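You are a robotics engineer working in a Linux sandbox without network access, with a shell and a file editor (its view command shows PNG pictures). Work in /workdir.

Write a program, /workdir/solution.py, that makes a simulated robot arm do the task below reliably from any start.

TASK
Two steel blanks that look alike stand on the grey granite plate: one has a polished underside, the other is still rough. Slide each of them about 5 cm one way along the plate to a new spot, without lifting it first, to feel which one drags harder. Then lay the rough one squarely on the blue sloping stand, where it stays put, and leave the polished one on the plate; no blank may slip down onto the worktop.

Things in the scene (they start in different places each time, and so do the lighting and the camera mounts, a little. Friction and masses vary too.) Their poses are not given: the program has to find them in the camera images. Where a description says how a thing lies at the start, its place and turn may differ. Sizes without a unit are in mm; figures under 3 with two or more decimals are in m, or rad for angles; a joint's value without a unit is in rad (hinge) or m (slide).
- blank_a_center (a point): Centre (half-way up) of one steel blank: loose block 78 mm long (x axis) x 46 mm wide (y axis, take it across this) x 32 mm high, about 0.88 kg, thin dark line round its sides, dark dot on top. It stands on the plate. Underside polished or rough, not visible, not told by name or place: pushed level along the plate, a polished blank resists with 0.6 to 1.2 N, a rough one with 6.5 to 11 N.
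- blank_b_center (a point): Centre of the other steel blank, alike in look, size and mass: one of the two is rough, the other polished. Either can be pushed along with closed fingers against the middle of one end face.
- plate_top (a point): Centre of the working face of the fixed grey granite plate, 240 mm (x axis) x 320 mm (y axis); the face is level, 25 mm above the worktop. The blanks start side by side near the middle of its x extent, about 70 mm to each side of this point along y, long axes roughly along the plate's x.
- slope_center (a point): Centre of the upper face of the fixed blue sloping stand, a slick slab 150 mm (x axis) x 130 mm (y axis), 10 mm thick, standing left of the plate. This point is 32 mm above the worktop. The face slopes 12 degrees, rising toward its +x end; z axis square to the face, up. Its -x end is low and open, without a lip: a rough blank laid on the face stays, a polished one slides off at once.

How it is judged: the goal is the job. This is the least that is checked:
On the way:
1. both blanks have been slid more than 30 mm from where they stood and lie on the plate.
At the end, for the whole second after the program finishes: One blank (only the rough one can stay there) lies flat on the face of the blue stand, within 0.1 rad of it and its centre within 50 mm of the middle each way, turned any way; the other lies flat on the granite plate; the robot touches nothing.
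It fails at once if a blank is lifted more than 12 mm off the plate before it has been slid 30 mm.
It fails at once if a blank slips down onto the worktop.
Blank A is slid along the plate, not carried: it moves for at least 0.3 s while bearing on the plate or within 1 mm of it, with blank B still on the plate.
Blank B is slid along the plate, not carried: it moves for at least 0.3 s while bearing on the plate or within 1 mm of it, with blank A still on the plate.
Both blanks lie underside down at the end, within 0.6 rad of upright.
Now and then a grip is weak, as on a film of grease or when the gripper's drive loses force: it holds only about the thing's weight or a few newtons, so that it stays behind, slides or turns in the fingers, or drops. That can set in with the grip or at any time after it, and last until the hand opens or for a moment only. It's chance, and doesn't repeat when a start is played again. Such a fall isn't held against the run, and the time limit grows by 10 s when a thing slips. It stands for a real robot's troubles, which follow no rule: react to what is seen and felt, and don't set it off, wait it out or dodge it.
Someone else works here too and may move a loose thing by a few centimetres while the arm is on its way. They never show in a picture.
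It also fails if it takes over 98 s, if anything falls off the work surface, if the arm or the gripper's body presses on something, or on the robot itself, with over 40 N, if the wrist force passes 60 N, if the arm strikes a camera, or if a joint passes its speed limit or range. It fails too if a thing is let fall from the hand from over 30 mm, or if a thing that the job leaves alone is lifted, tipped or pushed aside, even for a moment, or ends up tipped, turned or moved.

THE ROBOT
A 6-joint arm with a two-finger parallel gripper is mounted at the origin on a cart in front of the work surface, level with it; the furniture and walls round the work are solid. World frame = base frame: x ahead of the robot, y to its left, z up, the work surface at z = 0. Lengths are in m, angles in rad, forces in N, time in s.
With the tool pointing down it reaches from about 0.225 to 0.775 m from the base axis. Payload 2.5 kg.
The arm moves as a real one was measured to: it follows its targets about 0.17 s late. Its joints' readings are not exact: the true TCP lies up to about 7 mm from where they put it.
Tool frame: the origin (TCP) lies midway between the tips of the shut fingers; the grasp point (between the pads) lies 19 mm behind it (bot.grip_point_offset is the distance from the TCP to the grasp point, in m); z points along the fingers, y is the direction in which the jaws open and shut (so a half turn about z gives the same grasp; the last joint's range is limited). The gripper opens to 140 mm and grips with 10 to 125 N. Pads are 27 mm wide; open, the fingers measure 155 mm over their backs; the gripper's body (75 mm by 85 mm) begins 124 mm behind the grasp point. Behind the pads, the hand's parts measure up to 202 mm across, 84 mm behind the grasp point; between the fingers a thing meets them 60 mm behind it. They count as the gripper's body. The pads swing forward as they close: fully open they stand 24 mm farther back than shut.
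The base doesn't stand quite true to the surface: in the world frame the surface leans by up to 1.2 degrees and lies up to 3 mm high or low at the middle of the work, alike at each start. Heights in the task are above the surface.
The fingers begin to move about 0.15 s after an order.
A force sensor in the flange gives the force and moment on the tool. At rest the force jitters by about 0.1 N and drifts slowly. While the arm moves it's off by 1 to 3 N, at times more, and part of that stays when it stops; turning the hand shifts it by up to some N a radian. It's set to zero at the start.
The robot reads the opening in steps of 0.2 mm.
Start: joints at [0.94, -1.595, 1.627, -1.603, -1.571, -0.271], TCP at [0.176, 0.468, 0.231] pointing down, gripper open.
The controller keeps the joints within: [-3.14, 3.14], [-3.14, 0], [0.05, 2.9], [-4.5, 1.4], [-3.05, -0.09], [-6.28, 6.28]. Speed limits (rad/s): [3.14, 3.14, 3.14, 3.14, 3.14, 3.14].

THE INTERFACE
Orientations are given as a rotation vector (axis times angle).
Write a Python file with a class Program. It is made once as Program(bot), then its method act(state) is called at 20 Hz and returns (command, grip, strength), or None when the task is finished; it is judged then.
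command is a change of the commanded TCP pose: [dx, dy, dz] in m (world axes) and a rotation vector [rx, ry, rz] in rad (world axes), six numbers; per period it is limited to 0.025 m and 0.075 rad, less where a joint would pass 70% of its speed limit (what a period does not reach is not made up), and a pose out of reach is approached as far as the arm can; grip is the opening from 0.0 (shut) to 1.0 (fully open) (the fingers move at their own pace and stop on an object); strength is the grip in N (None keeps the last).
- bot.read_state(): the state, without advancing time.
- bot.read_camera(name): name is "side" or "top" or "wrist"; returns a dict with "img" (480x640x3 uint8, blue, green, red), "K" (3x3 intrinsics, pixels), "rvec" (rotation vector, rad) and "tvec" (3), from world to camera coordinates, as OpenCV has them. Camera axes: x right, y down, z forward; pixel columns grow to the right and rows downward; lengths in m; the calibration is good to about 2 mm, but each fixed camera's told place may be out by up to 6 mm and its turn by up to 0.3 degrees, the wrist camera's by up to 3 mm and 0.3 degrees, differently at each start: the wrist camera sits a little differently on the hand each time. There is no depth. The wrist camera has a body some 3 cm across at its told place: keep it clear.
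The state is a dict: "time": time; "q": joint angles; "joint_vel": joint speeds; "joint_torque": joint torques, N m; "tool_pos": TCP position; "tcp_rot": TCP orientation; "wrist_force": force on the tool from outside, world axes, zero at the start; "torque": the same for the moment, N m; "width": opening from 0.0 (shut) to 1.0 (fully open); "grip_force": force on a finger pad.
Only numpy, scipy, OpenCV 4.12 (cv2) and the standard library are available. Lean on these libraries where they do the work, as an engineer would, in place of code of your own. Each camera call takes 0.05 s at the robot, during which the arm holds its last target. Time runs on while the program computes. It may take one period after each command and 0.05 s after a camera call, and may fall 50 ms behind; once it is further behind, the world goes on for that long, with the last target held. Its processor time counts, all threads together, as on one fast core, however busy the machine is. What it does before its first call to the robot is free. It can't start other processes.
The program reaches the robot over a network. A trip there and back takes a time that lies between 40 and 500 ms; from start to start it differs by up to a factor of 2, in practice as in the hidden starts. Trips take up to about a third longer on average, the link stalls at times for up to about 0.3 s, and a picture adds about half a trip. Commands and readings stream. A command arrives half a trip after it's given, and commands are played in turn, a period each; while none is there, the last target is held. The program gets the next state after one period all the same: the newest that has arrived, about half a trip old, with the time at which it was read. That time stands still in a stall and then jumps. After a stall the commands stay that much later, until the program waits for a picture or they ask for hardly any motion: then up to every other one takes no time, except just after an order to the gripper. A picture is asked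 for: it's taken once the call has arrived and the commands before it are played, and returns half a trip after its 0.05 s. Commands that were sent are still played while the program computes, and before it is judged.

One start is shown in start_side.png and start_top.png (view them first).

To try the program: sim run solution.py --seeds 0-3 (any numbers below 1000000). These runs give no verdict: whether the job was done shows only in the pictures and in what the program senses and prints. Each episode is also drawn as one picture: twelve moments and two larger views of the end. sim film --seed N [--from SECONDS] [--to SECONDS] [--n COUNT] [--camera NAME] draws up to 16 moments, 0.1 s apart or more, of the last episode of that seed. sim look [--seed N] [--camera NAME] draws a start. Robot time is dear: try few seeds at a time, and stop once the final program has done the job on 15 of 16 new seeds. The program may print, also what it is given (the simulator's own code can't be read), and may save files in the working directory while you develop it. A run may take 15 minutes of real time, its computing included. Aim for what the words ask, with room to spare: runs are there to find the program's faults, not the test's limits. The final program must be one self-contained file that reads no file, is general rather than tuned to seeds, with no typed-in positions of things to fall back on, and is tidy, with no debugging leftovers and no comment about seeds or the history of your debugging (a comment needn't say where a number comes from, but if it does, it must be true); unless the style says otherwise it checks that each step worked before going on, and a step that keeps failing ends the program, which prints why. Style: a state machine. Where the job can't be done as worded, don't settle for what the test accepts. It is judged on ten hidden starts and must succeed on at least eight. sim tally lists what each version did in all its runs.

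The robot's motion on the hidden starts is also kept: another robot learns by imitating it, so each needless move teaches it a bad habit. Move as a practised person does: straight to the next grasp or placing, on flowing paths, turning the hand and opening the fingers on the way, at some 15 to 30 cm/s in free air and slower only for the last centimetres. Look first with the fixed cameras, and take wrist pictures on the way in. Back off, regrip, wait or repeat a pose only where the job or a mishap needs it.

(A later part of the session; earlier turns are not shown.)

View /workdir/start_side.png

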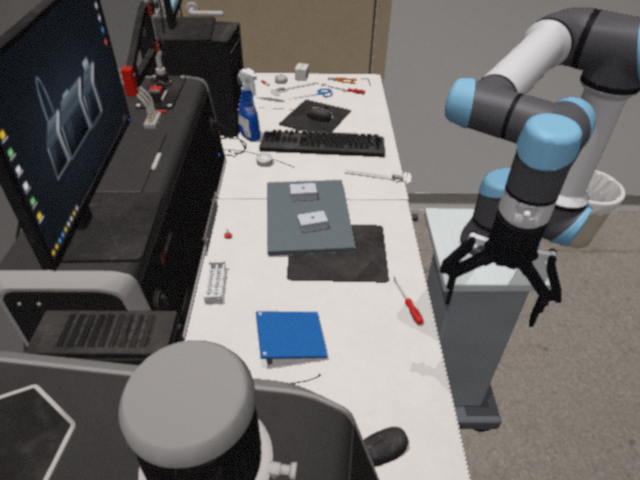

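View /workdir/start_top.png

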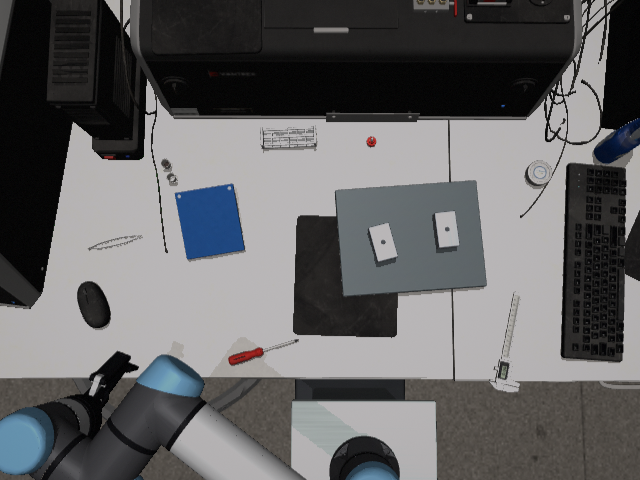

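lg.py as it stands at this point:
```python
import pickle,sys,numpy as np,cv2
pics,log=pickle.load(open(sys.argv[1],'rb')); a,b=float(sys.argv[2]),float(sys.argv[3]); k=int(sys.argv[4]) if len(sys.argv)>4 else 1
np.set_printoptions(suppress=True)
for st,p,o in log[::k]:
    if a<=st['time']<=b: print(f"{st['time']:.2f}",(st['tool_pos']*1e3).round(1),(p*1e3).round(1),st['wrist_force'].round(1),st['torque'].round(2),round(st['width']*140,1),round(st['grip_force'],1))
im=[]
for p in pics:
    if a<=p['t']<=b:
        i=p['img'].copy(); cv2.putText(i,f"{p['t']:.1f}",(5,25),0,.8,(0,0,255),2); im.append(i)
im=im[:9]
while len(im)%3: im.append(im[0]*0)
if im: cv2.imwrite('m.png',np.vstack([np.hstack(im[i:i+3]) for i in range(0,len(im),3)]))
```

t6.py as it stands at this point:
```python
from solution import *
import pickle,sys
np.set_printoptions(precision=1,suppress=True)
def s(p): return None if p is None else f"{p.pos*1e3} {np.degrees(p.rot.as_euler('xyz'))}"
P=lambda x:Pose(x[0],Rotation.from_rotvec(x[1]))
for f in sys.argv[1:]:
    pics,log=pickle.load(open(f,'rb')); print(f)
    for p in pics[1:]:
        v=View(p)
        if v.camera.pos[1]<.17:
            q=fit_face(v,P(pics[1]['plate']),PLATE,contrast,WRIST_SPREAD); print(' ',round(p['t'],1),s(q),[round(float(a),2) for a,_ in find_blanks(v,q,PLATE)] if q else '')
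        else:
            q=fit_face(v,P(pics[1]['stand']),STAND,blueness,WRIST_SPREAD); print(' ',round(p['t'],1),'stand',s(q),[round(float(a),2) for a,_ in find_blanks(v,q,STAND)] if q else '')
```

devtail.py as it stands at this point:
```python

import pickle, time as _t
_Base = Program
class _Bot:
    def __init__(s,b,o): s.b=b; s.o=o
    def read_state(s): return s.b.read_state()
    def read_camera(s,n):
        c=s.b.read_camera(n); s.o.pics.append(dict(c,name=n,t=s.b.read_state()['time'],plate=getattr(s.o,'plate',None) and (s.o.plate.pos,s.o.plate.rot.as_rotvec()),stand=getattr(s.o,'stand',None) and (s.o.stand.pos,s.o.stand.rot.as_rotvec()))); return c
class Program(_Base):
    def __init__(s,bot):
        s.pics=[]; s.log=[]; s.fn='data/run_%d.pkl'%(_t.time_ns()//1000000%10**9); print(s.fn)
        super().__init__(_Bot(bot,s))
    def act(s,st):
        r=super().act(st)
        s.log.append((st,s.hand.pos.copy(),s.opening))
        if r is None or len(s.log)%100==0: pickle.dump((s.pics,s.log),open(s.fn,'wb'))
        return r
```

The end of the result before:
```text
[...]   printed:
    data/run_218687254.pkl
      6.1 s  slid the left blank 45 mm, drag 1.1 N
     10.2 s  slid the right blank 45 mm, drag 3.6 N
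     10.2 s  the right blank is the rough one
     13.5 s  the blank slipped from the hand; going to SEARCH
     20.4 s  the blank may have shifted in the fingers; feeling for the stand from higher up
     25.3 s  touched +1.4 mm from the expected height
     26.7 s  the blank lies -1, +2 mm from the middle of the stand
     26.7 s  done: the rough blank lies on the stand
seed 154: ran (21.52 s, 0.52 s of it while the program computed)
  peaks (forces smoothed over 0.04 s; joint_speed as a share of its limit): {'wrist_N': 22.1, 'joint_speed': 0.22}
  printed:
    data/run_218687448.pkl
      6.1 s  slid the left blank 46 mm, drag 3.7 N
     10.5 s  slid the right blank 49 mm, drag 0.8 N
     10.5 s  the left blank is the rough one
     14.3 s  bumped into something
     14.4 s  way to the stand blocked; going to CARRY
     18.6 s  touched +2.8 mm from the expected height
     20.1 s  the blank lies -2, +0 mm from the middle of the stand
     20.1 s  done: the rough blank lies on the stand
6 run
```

```bash
cd /workdir; sed -i "s|_t.time_ns()//1000000%10\*\*9|_t.time_ns()//1000%10**11|" devtail.py; python3 lg.py data/run_218669592.pkl 18.3 19.8; echo; python3 lg.py data/run_218687448.pkl 13.3 14.8 2; echo; python3 t6.py data/run_218669678.pkl data/run_218669592.pkl;python3 lg.py data/run_218669678.pkl 17.6 19.2 2; cp m.png m1.png; python3 lg.py data/run_218687254.pkl 11 27 4
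```

View /workdir/m.png

```text
18.30 [358.6 319.   42.9] [359.8 319.5  41.6] [ 1.8 -0.7 -8.1] [-0.21  0.95  0.02] 43.9 50.5
18.35 [358.6 319.   42.7] [359.8 319.5  41.4] [ 1.9 -0.7 -7.6] [-0.21  0.95  0.02] 43.9 50.5
18.40 [358.7 319.1  42.5] [359.9 319.5  41.2] [ 2.  -1.2 -7.9] [-0.21  0.95  0.02] 43.9 50.5
18.44 [358.7 319.1  42.3] [359.9 319.5  41. ] [ 1.9 -1.1 -7.8] [-0.22  0.95  0.03] 43.9 50.5
18.49 [358.8 319.1  42.1] [360.  319.5  40.8] [ 2.  -1.4 -7.8] [-0.21  0.94  0.02] 43.9 50.5
18.56 [358.8 319.1  41.8] [360.  319.5  40.5] [ 1.9 -1.  -7.6] [-0.22  0.94  0.03] 43.9 50.5
18.61 [358.9 319.1  41.6] [360.1 319.5  40.3] [ 2.  -1.3 -8. ] [-0.21  0.94  0.03] 43.9 50.5
18.65 [358.9 319.1  41.4] [360.1 319.5  40.1] [ 2.1 -1.5 -7.8] [-0.22  0.95  0.03] 43.9 50.5
18.68 [358.9 319.1  41.2] [360.2 319.5  39.9] [ 2.2 -1.4 -8. ] [-0.22  0.94  0.02] 43.9 50.5
18.75 [359.  319.1  40.9] [360.2 319.5  39.7] [ 2.4 -1.3 -7.4] [-0.22  0.95  0.02] 43.9 50.5
18.80 [359.1 319.1  40.7] [360.3 319.5  39.4] [ 1.8 -1.1 -7.4] [-0.21  0.95  0.03] 43.9 50.5
18.86 [359.1 319.1  40.5] [360.3 319.5  39.2] [ 1.8 -1.2 -7.6] [-0.22  0.95  0.03] 43.9 50.5
18.88 [359.1 319.1  40.4] [360.3 319.6  39. ] [ 2.  -1.2 -7.8] [-0.21  0.95  0.03] 43.9 50.5
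18.95 [359.3 319.2  40.2] [360.4 319.6  38.8] [-1.4 -2.5 -1.4] [-0.45  1.44  0.01] 43.9 51.2
19.01 [359.4 319.3  40.2] [359.4 319.3  40.2] [-3.9 -3.9  4. ] [-0.76  1.97 -0.  ] 43.9 51.8
19.04 [359.5 319.3  40.1] [359.4 319.3  40.2] [-5.5 -4.7  6.9] [-0.93  2.28 -0.01] 43.9 52.1
19.10 [359.6 319.4  40.1] [359.4 319.3  40.2] [-7.9 -6.1 12.3] [-1.25  2.82 -0.03] 43.9 52.6
19.10 [359.6 319.4  40.1] [359.4 319.3  40.2] [-7.9 -6.1 12.3] [-1.25  2.82 -0.03] 43.9 52.6
19.10 [359.6 319.4  40.1] [359.4 319.3  40.2] [-7.9 -6.1 12.3] [-1.25  2.82 -0.03] 43.9 52.6
19.10 [359.6 319.4  40.1] [359.4 319.3  40.2] [-7.9 -6.1 12.3] [-1.25  2.82 -0.03] 43.9 52.6
19.30 [360.1 319.7  40. ] [359.4 319.3  40.2] [-17.4 -10.1  30.1] [-2.28  4.73 -0.2 ] 43.9 54.4
19.34 [360.2 319.8  40.1] [359.4 319.3  40.2] [-19.3 -10.5  33.7] [-2.49  5.12 -0.26] 43.9 54.7
19.39 [360.3 319.8  40.1] [359.4 319.3  40.2] [-20.2 -11.3  36.6] [-2.65  5.41 -0.29] 43.9 54.9
19.44 [360.3 319.9  40.1] [359.4 319.3  40.2] [-21.  -11.2  38. ] [-2.74  5.54 -0.33] 43.9 55.1
19.49 [360.3 319.9  40.1] [359.4 319.3  40.2] [-13.7  -8.   26.6] [-1.8   3.91 -0.14] 43.9 54.0
19.54 [360.1 319.8  40.2] [359.4 319.3  40.2] [-1.3 -1.8  8.1] [-0.    1.03  0.15] 43.9 52.0
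19.60 [359.7 319.5  40. ] [359.2 319.2  41. ] [ 1.6 -1.7  0.6] [-0.15  0.41  0.02] 51.8 0.0
19.65 [359.6 319.4  40. ] [358.7 319.2  43.3] [ 1.8 -1.4  0.5] [-0.11  0.37  0.03] 64.3 0.0
19.69 [359.5 319.3  40.1] [357.9 319.   47.1] [ 2.1 -1.4  0.8] [-0.1   0.37  0.03] 74.6 0.0
19.76 [359.5 319.3  40.1] [356.8 318.9  52.6] [ 1.9 -1.2  0.7] [-0.11  0.37  0.05] 83.8 0.0

13.87 [499.1  73.1  35.5] [498.8  73.5  42.7] [-4.9 -1.5 10.8] [-0.9   1.12 -0.04] 43.9 50.8
14.00 [499.1  73.1  35.5] [498.2  74.6  54.3] [-4.7 -1.4 11.4] [-0.91  1.13 -0.05] 43.9 50.8
14.10 [499.1  73.1  35.6] [494.5  82.1  60. ] [-4.2 -1.2 10.5] [-0.92  1.06 -0.05] 43.9 50.8
14.20 [499.   73.1  35.7] [487.3  96.7  60.4] [ 0.2 -0.4 -3.5] [-0.54 -0.47 -0.02] 43.9 49.6
14.29 [497.9  73.6  37.2] [487.7  95.4  52.8] [ -1.5   1.1 -11. ] [ 0.02  0.14 -0.04] 43.9 50.1
14.39 [497.7  73.9  44.2] [497.9  73.6  37.2] [ -0.8   0.6 -10. ] [-0.14 -0.02 -0.06] 43.9 50.1
14.49 [496.7  76.7  52.6] [497.9  73.6  40.6] [-0.1 -0.2 -8.1] [-0.31 -0.12 -0.06] 43.9 50.1
14.60 [492.2  86.1  57.5] [497.9  73.6  50.5] [-1.3 -0.5 -9.6] [-0.34 -0.09 -0.03] 43.9 50.1
14.70 [487.8  95.3  57. ] [497.9  73.6  62.4] [-3.7  6.  -6.5] [ 1.08  0.66 -0.02] 43.9 50.2
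14.78 [489.9  90.5  50.7] [497.9  73.6  71.2] [-2.1  3.6 -7.9] [ 0.51  0.32 -0.05] 43.9 50.2

data/run_218669678.pkl
  4.6 [ 564.9 -168.9   29. ] [-1.2 -0.3  4.1] [1.0, 0.99]
  7.0 [ 564.9 -168.7   29. ] [-1.1 -0.3  4. ] [1.0, 0.98]
  8.9 [ 564.2 -169.4   27.9] [-0.7 -0.2  4. ] [1.0, 0.69]
  11.4 [ 563.7 -168.9   28. ] [-1.  -0.1  4. ] [1.0, 1.0]
  12.7 [ 563.8 -168.8   28. ] [-1.1 -0.2  4. ] [1.0, 1.0]
  14.4 [ 563.8 -169.2   27.6] [-0.8 -0.1  4. ] [1.0, 1.0]
  17.6 stand [537.3 282.8  30.2] [ -0.2 -12.   -8.5] []
  20.2 stand [537.  282.9  30. ] [ -0.2 -12.2  -8.5] [1.0]
data/run_218669592.pkl
  4.3 [ 465.4 -141.3   29.2] [-1.1 -0.3 -0.7] [1.0, 1.0]
  6.7 [ 465.2 -141.3   29.4] [-0.7 -0.3 -0.7] [1.0, 1.0]
  8.5 [ 464.7 -141.9   28.8] [-0.8 -0.  -0.8] [1.0, 0.95]
  10.8 [ 464.5 -141.7   28.8] [-0.7 -0.2 -0.6] [0.99, 0.97]
  12.0 [ 464.8 -142.2   28.7] [-0.6  0.  -0.7] [0.99, 0.94]
  13.6 [ 465.  -142.6   27.4] [ 0.1 -0.1 -0.7] [1.0, 0.97]
  16.9 stand [361.3 319.9  30.9] [ -0.2 -12.   10. ] []
  20.7 stand [361.2 320.1  30.4] [ -0.1 -12.2   9.9] [1.0]
17.66 [528.5 274.3  64.3] [530.1 276.3  62.3] [-1.2 -2.1 -9.1] [ 0.21  0.99 -0.  ] 43.3 60.6
17.75 [528.5 274.6  64.3] [532.  279.3  55.3] [-1.1 -2.2 -8.8] [0.18 0.98 0.  ] 43.3 60.6
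17.85 [528.5 274.8  64.2] [533.8 282.3  48.3] [-1.2 -2.3 -8.6] [ 0.17  0.98 -0.01] 43.3 60.6
17.97 [528.5 274.8  64.2] [534.5 283.3  45.4] [-1.4 -2.7 -8.5] [0.15 0.98 0.  ] 43.3 60.6
18.06 [528.8 275.3  63.3] [534.6 283.3  44.9] [-1.3 -3.  -8.2] [ 0.11  1.01 -0.01] 43.3 60.6
18.14 [529.6 276.4  60.7] [534.7 283.3  44.5] [-1.2 -2.7 -7.9] [ 0.11  0.99 -0.01] 43.3 60.6
18.26 [531.3 279.2  54.2] [534.8 283.3  44.1] [-1.2 -2.2 -8.9] [0.19 0.94 0.01] 43.3 60.6
18.35 [532.4 281.3  49. ] [534.9 283.2  43.6] [-1.4 -1.9 -9.3] [0.23 0.98 0.02] 43.3 60.6
18.43 [533.  282.3  46.3] [535.  283.2  43.2] [-1.  -2.1 -9. ] [0.22 0.98 0.  ] 43.3 60.6
18.55 [533.8 283.   44.8] [533.8 283.   44.8] [-3.8 -2.7 -2.1] [-0.08  1.3  -0.12] 43.3 61.1
18.65 [534.  283.2  44.2] [533.8 283.   44.8] [-4.4 -2.  -1.5] [-0.03  1.42 -0.1 ] 43.3 61.0
18.73 [534.3 283.2  44.1] [533.8 283.   44.8] [-8.  -2.8  6.1] [-0.46  2.17 -0.24] 43.3 61.7
18.84 [534.5 283.3  44.1] [533.8 283.   44.8] [-10.7  -2.9  11.9] [-0.77  2.73 -0.33] 43.3 62.3
18.95 [534.8 283.4  44.1] [533.8 283.   44.8] [-12.   -3.4  15.7] [-0.89  2.97 -0.32] 43.3 62.7
19.04 [534.4 283.3  44.2] [533.8 283.   44.8] [-0.7 -1.5 -2.1] [0.24 0.4  0.06] 43.3 61.0
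19.16 [534.  283.1  44.6] [533.2 283.1  47.9] [-1.2 -2.3  1.1] [0.09 0.38 0.  ] 69.8 0.0
11.59 [ 496.9 -202.9   86.3] [ 509.4 -199.7   82.7] [ 1.2 -0.   0.2] [ 0.    0.03 -0.01] 84.0 0.0
11.77 [ 497.5 -202.7   86.2] [ 526.  -195.6   68.7] [0.8 0.1 0.1] [-0.02  0.1  -0.  ] 84.0 0.0
11.99 [ 509.3 -199.9   82.7] [ 526.6 -195.9   46.3] [1.3 0.4 0.5] [-0.01  0.07  0.  ] 84.0 0.0
12.18 [ 523.3 -196.5   69.8] [ 526.7 -196.1   39.7] [1.5 0.1 1.1] [ 0.03 -0.05  0.  ] 84.0 0.0
12.38 [ 526.2 -195.9   50.2] [ 526.7 -196.1   39.7] [1.5 0.4 0.3] [-0.01  0.02 -0.  ] 84.0 0.0
12.95 [ 527.1 -196.7   40.5] [ 526.7 -196.1   47.5] [ 1.2 -1.7  6.6] [-0.64 -0.03  0.06] 43.8 51.7
13.14 [ 527.1 -196.6   40.4] [ 526.7 -196.    71.3] [ 2.9 -2.7  2.7] [-0.89 -0.51  0.04] 43.8 51.5
13.30 [ 526.4 -196.1   44.2] [ 523.  -180.4   93.1] [ 1.4 -1.4 -3.4] [-0.49 -0.09 -0.  ] 44.1 40.3
13.53 [ 526.7 -195.8   67.1] [ 515.5 -148.3   94.9] [ 1.6 -0.1  0.7] [-0.01  0.01 -0.  ] 28.2 0.0
13.74 [ 526.3 -194.7   78.4] [ 513.7 -150.   112.3] [ 0.9 -0.7 -0.7] [-0.06  0.03 -0.01] 0.0 0.0
13.93 [ 523.2 -180.5   90.3] [ 493.2 -168.4  120.1] [ 1.6 -0.3  0.7] [-0.14 -0.   -0.  ] 0.0 0.0
14.14 [ 516.6 -152.9   96. ] [ 465.8 -193.1  127.5] [ 1.3  0.3 -0.4] [ 0.1   0.12 -0.01] 7.9 0.0
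14.33 [ 513.1 -151.2  109.6] [ 456.5 -201.5  130. ] [ 1.7  0.7 -0. ] [ 0.08  0.02 -0.  ] 55.7 0.0
15.17 [ 456.6 -201.4  130. ] [ 465.1 -201.1  122. ] [ 1.6 -0.1  0.3] [-0.03  0.04  0.  ] 140.0 0.0
15.37 [ 457.2 -201.5  129.4] [ 488.7 -200.   100.1] [1.5 0.1 0.3] [-0.07  0.05  0.  ] 139.0 0.0
15.56 [ 465.6 -201.2  121.8] [ 501.7 -199.4   88.1] [0.2 0.2 0.5] [-0.05  0.09  0.01] 92.7 0.0
16.11 [ 501.7 -199.3   88. ] [ 508.4 -197.9   84.8] [1.4 0.7 0.4] [-0.01  0.03  0.  ] 84.0 0.0
16.31 [ 502.3 -199.3   87.6] [ 524.8 -194.1   71.4] [0.8 0.3 0.3] [-0.01  0.05 -0.01] 84.0 0.0
16.52 [ 510.5 -197.5   83.9] [ 526.2 -194.1   49.1] [0.9 0.1 0.3] [ 0.    0.06 -0.  ] 84.0 0.0
16.72 [ 522.8 -194.8   71.6] [ 526.2 -194.3   38.7] [1.7 0.3 0.8] [ 0.02 -0.05 -0.01] 84.0 0.0
16.93 [ 525.9 -194.2   50.6] [ 526.2 -194.3   38.7] [ 0.9 -0.3 -0.1] [-0.  0. -0.] 84.0 0.0
17.46 [ 526.6 -194.9   39.6] [ 526.2 -194.3   42.2] [-0.2 -1.2  9.8] [-0.41  0.5   0.  ] 43.9 51.8
17.68 [ 526.6 -194.9   39.6] [ 526.2 -194.3   64.2] [-0.2 -1.1  9.9] [-0.38  0.52  0.  ] 43.9 51.9
17.80 [ 526.  -194.3   40. ] [ 524.2 -185.8   89.3] [ 0.9  0.3 -9. ] [0.06 0.09 0.  ] 43.9 50.4
18.07 [ 525.9 -194.1   59.4] [ 515.3 -147.6   93.4] [ 0.7  0.1 -7.7] [-0.06 -0.01 -0.01] 43.9 50.3
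18.27 [ 525.  -190.5   78.5] [503.2 -95.8  93.4] [ 2.5 -1.1 -6.7] [-0.32 -0.04  0.01] 43.9 50.4
18.48 [ 519.3 -165.    91.1] [491.1 -44.   93.4] [ 1.5 -1.2 -6.5] [-0.31  0.04 -0.01] 43.9 50.4
18.68 [ 508.5 -118.    92.8] [479.    7.8  93.4] [ 0.8 -0.7 -7.2] [-0.11  0.22 -0.  ] 43.9 50.3
18.88 [496.5 -66.7  92.9] [466.9  59.6  93.4] [ 0.7  0.4 -7.6] [-0.1   0.36 -0.01] 43.9 50.3
19.07 [484.4 -14.9  92.9] [454.8 111.5  93.4] [ 1.3 -0.3 -7.9] [-0.13  0.52 -0.01] 43.9 50.3
19.26 [473.4  32.5  92.8] [442.7 163.3  89.3] [ 0.6  0.5 -8.2] [-0.16  0.62 -0.  ] 43.9 50.3
19.46 [461.3  84.2  92.7] [430.8 214.4  78.5] [ 0.1 -1.6 -7.7] [-0.16  0.75 -0.02] 43.9 50.3
19.68 [448.2 140.2  90.6] [421.7 253.5  68.6] [ 1.4 -0.8 -6.9] [-0.19  0.89 -0.02] 43.9 50.3
19.87 [436.7 189.4  83.1] [418.6 266.6  65.3] [ 1.  -0.9 -7.2] [-0.17  0.95 -0.  ] 43.9 50.4
20.49 [418.  265.9  64.6] [423.2 267.8  61.1] [ 1.7  0.1 -7.5] [-0.16  0.96 -0.  ] 43.9 50.4
20.69 [418.5 266.4  64.1] [423.3 267.8  60.2] [ 1.  -0.7 -7. ] [-0.19  1.02 -0.01] 43.9 50.3
20.91 [421.9 267.4  60.7] [423.5 267.8  59.3] [ 1.5 -0.4 -7.4] [-0.15  0.94 -0.01] 43.9 50.4
21.10 [422.5 267.6  59.5] [423.7 267.8  58.4] [ 1.7 -0.2 -7.3] [-0.16  0.95 -0.01] 43.9 50.4
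21.30 [422.8 267.6  58.6] [423.9 267.9  57.5] [ 1.3  0.3 -7.2] [-0.16  0.94  0.01] 43.9 50.4
21.51 [423.  267.6  57.7] [424.1 267.9  56.7] [ 1.1 -0.2 -7.7] [-0.15  0.95 -0.01] 43.9 50.4
21.71 [423.2 267.6  56.8] [424.3 267.9  55.8] [ 1.5 -0.  -7. ] [-0.16  0.95 -0.01] 43.9 50.4
21.90 [423.3 267.7  56. ] [424.4 267.9  54.9] [ 0.9 -0.1 -7.2] [-0.16  0.94 -0.01] 43.9 50.4
22.10 [423.5 267.7  55.1] [424.6 268.   54. ] [ 1.  -0.2 -7.6] [-0.16  0.93 -0.02] 43.9 50.4
22.31 [423.7 267.7  54.2] [424.8 268.   53.1] [ 0.9  0.  -7.2] [-0.15  0.95 -0.01] 43.9 50.4
22.50 [423.9 267.7  53.3] [425.  268.   52.3] [ 1.   0.2 -7.7] [-0.16  0.94 -0.  ] 43.9 50.4
22.71 [424.1 267.7  52.4] [425.2 268.   51.4] [ 0.8  0.3 -6.5] [-0.16  0.93 -0.01] 43.9 50.4
22.91 [424.2 267.8  51.5] [425.4 268.   50.5] [ 1.2  0.1 -7.1] [-0.16  0.93 -0.01] 43.9 50.4
23.11 [424.4 267.8  50.7] [425.5 268.1  49.6] [ 1.4 -0.1 -6.9] [-0.16  0.95 -0.  ] 43.9 50.4
23.30 [424.6 267.8  49.9] [425.7 268.1  48.7] [ 1.4  0.3 -7.3] [-0.16  0.95 -0.  ] 43.9 50.4
23.48 [424.8 267.8  49.1] [425.9 268.1  47.9] [ 1.7 -0.1 -7. ] [-0.17  0.96 -0.01] 43.9 50.4
23.71 [425.  267.9  48.1] [426.1 268.1  47. ] [ 1.4 -0.  -7.2] [-0.17  0.95 -0.01] 43.9 50.4
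23.90 [425.1 267.9  47.2] [426.3 268.2  46.1] [ 1.2  0.2 -7.4] [-0.16  0.94 -0.  ] 43.9 50.4
24.11 [425.3 267.9  46.3] [426.5 268.2  45.2] [ 1.1  0.2 -7.2] [-0.16  0.95  0.01] 43.9 50.4
24.29 [425.5 267.9  45.5] [426.7 268.2  44.3] [ 1.2 -0.4 -7.1] [-0.16  0.94 -0.02] 43.9 50.4
24.51 [425.7 268.   44.5] [426.8 268.2  43.5] [ 1.6 -0.2 -7.3] [-0.17  0.96 -0.01] 43.9 50.4
24.70 [425.9 268.   43.7] [427.  268.3  42.6] [ 1.6 -0.2 -6.8] [-0.16  0.94  0.01] 43.9 50.4
24.91 [426.1 268.   42.8] [427.2 268.3  41.7] [ 1.8 -0.  -7.5] [-0.15  0.96 -0.01] 43.9 50.4
25.11 [426.3 268.   41.9] [427.4 268.3  40.8] [ 1.5 -0.1 -7.6] [-0.16  0.95 -0.  ] 43.9 50.4
25.30 [426.6 268.1  41.3] [426.6 268.1  41.3] [-2.  -0.4 -0.7] [-0.41  1.47 -0.09] 43.9 51.0
25.48 [427.  268.2  41.1] [426.6 268.1  41.3] [-10.9  -2.3  13.7] [-1.16  3.12 -0.27] 43.9 52.4
25.70 [427.  268.2  41.1] [426.6 268.1  41.3] [ 0.5 -0.3 -0.7] [-0.22  0.83 -0.03] 46.2 2.0
25.90 [426.6 268.1  41.2] [424.  267.8  53.7] [ 1.5 -0.   1. ] [-0.06  0.42 -0.  ] 84.0 0.0
26.09 [426.5 268.   41.4] [418.2 267.   81.2] [1.4 0.3 0.3] [-0.07  0.42 -0.01] 84.0 0.0
26.30 [424.2 267.7  51.5] [416.7 266.8  88.2] [ 1.7 -0.4 -1.3] [-0.06  0.43  0.01] 84.0 0.0
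```

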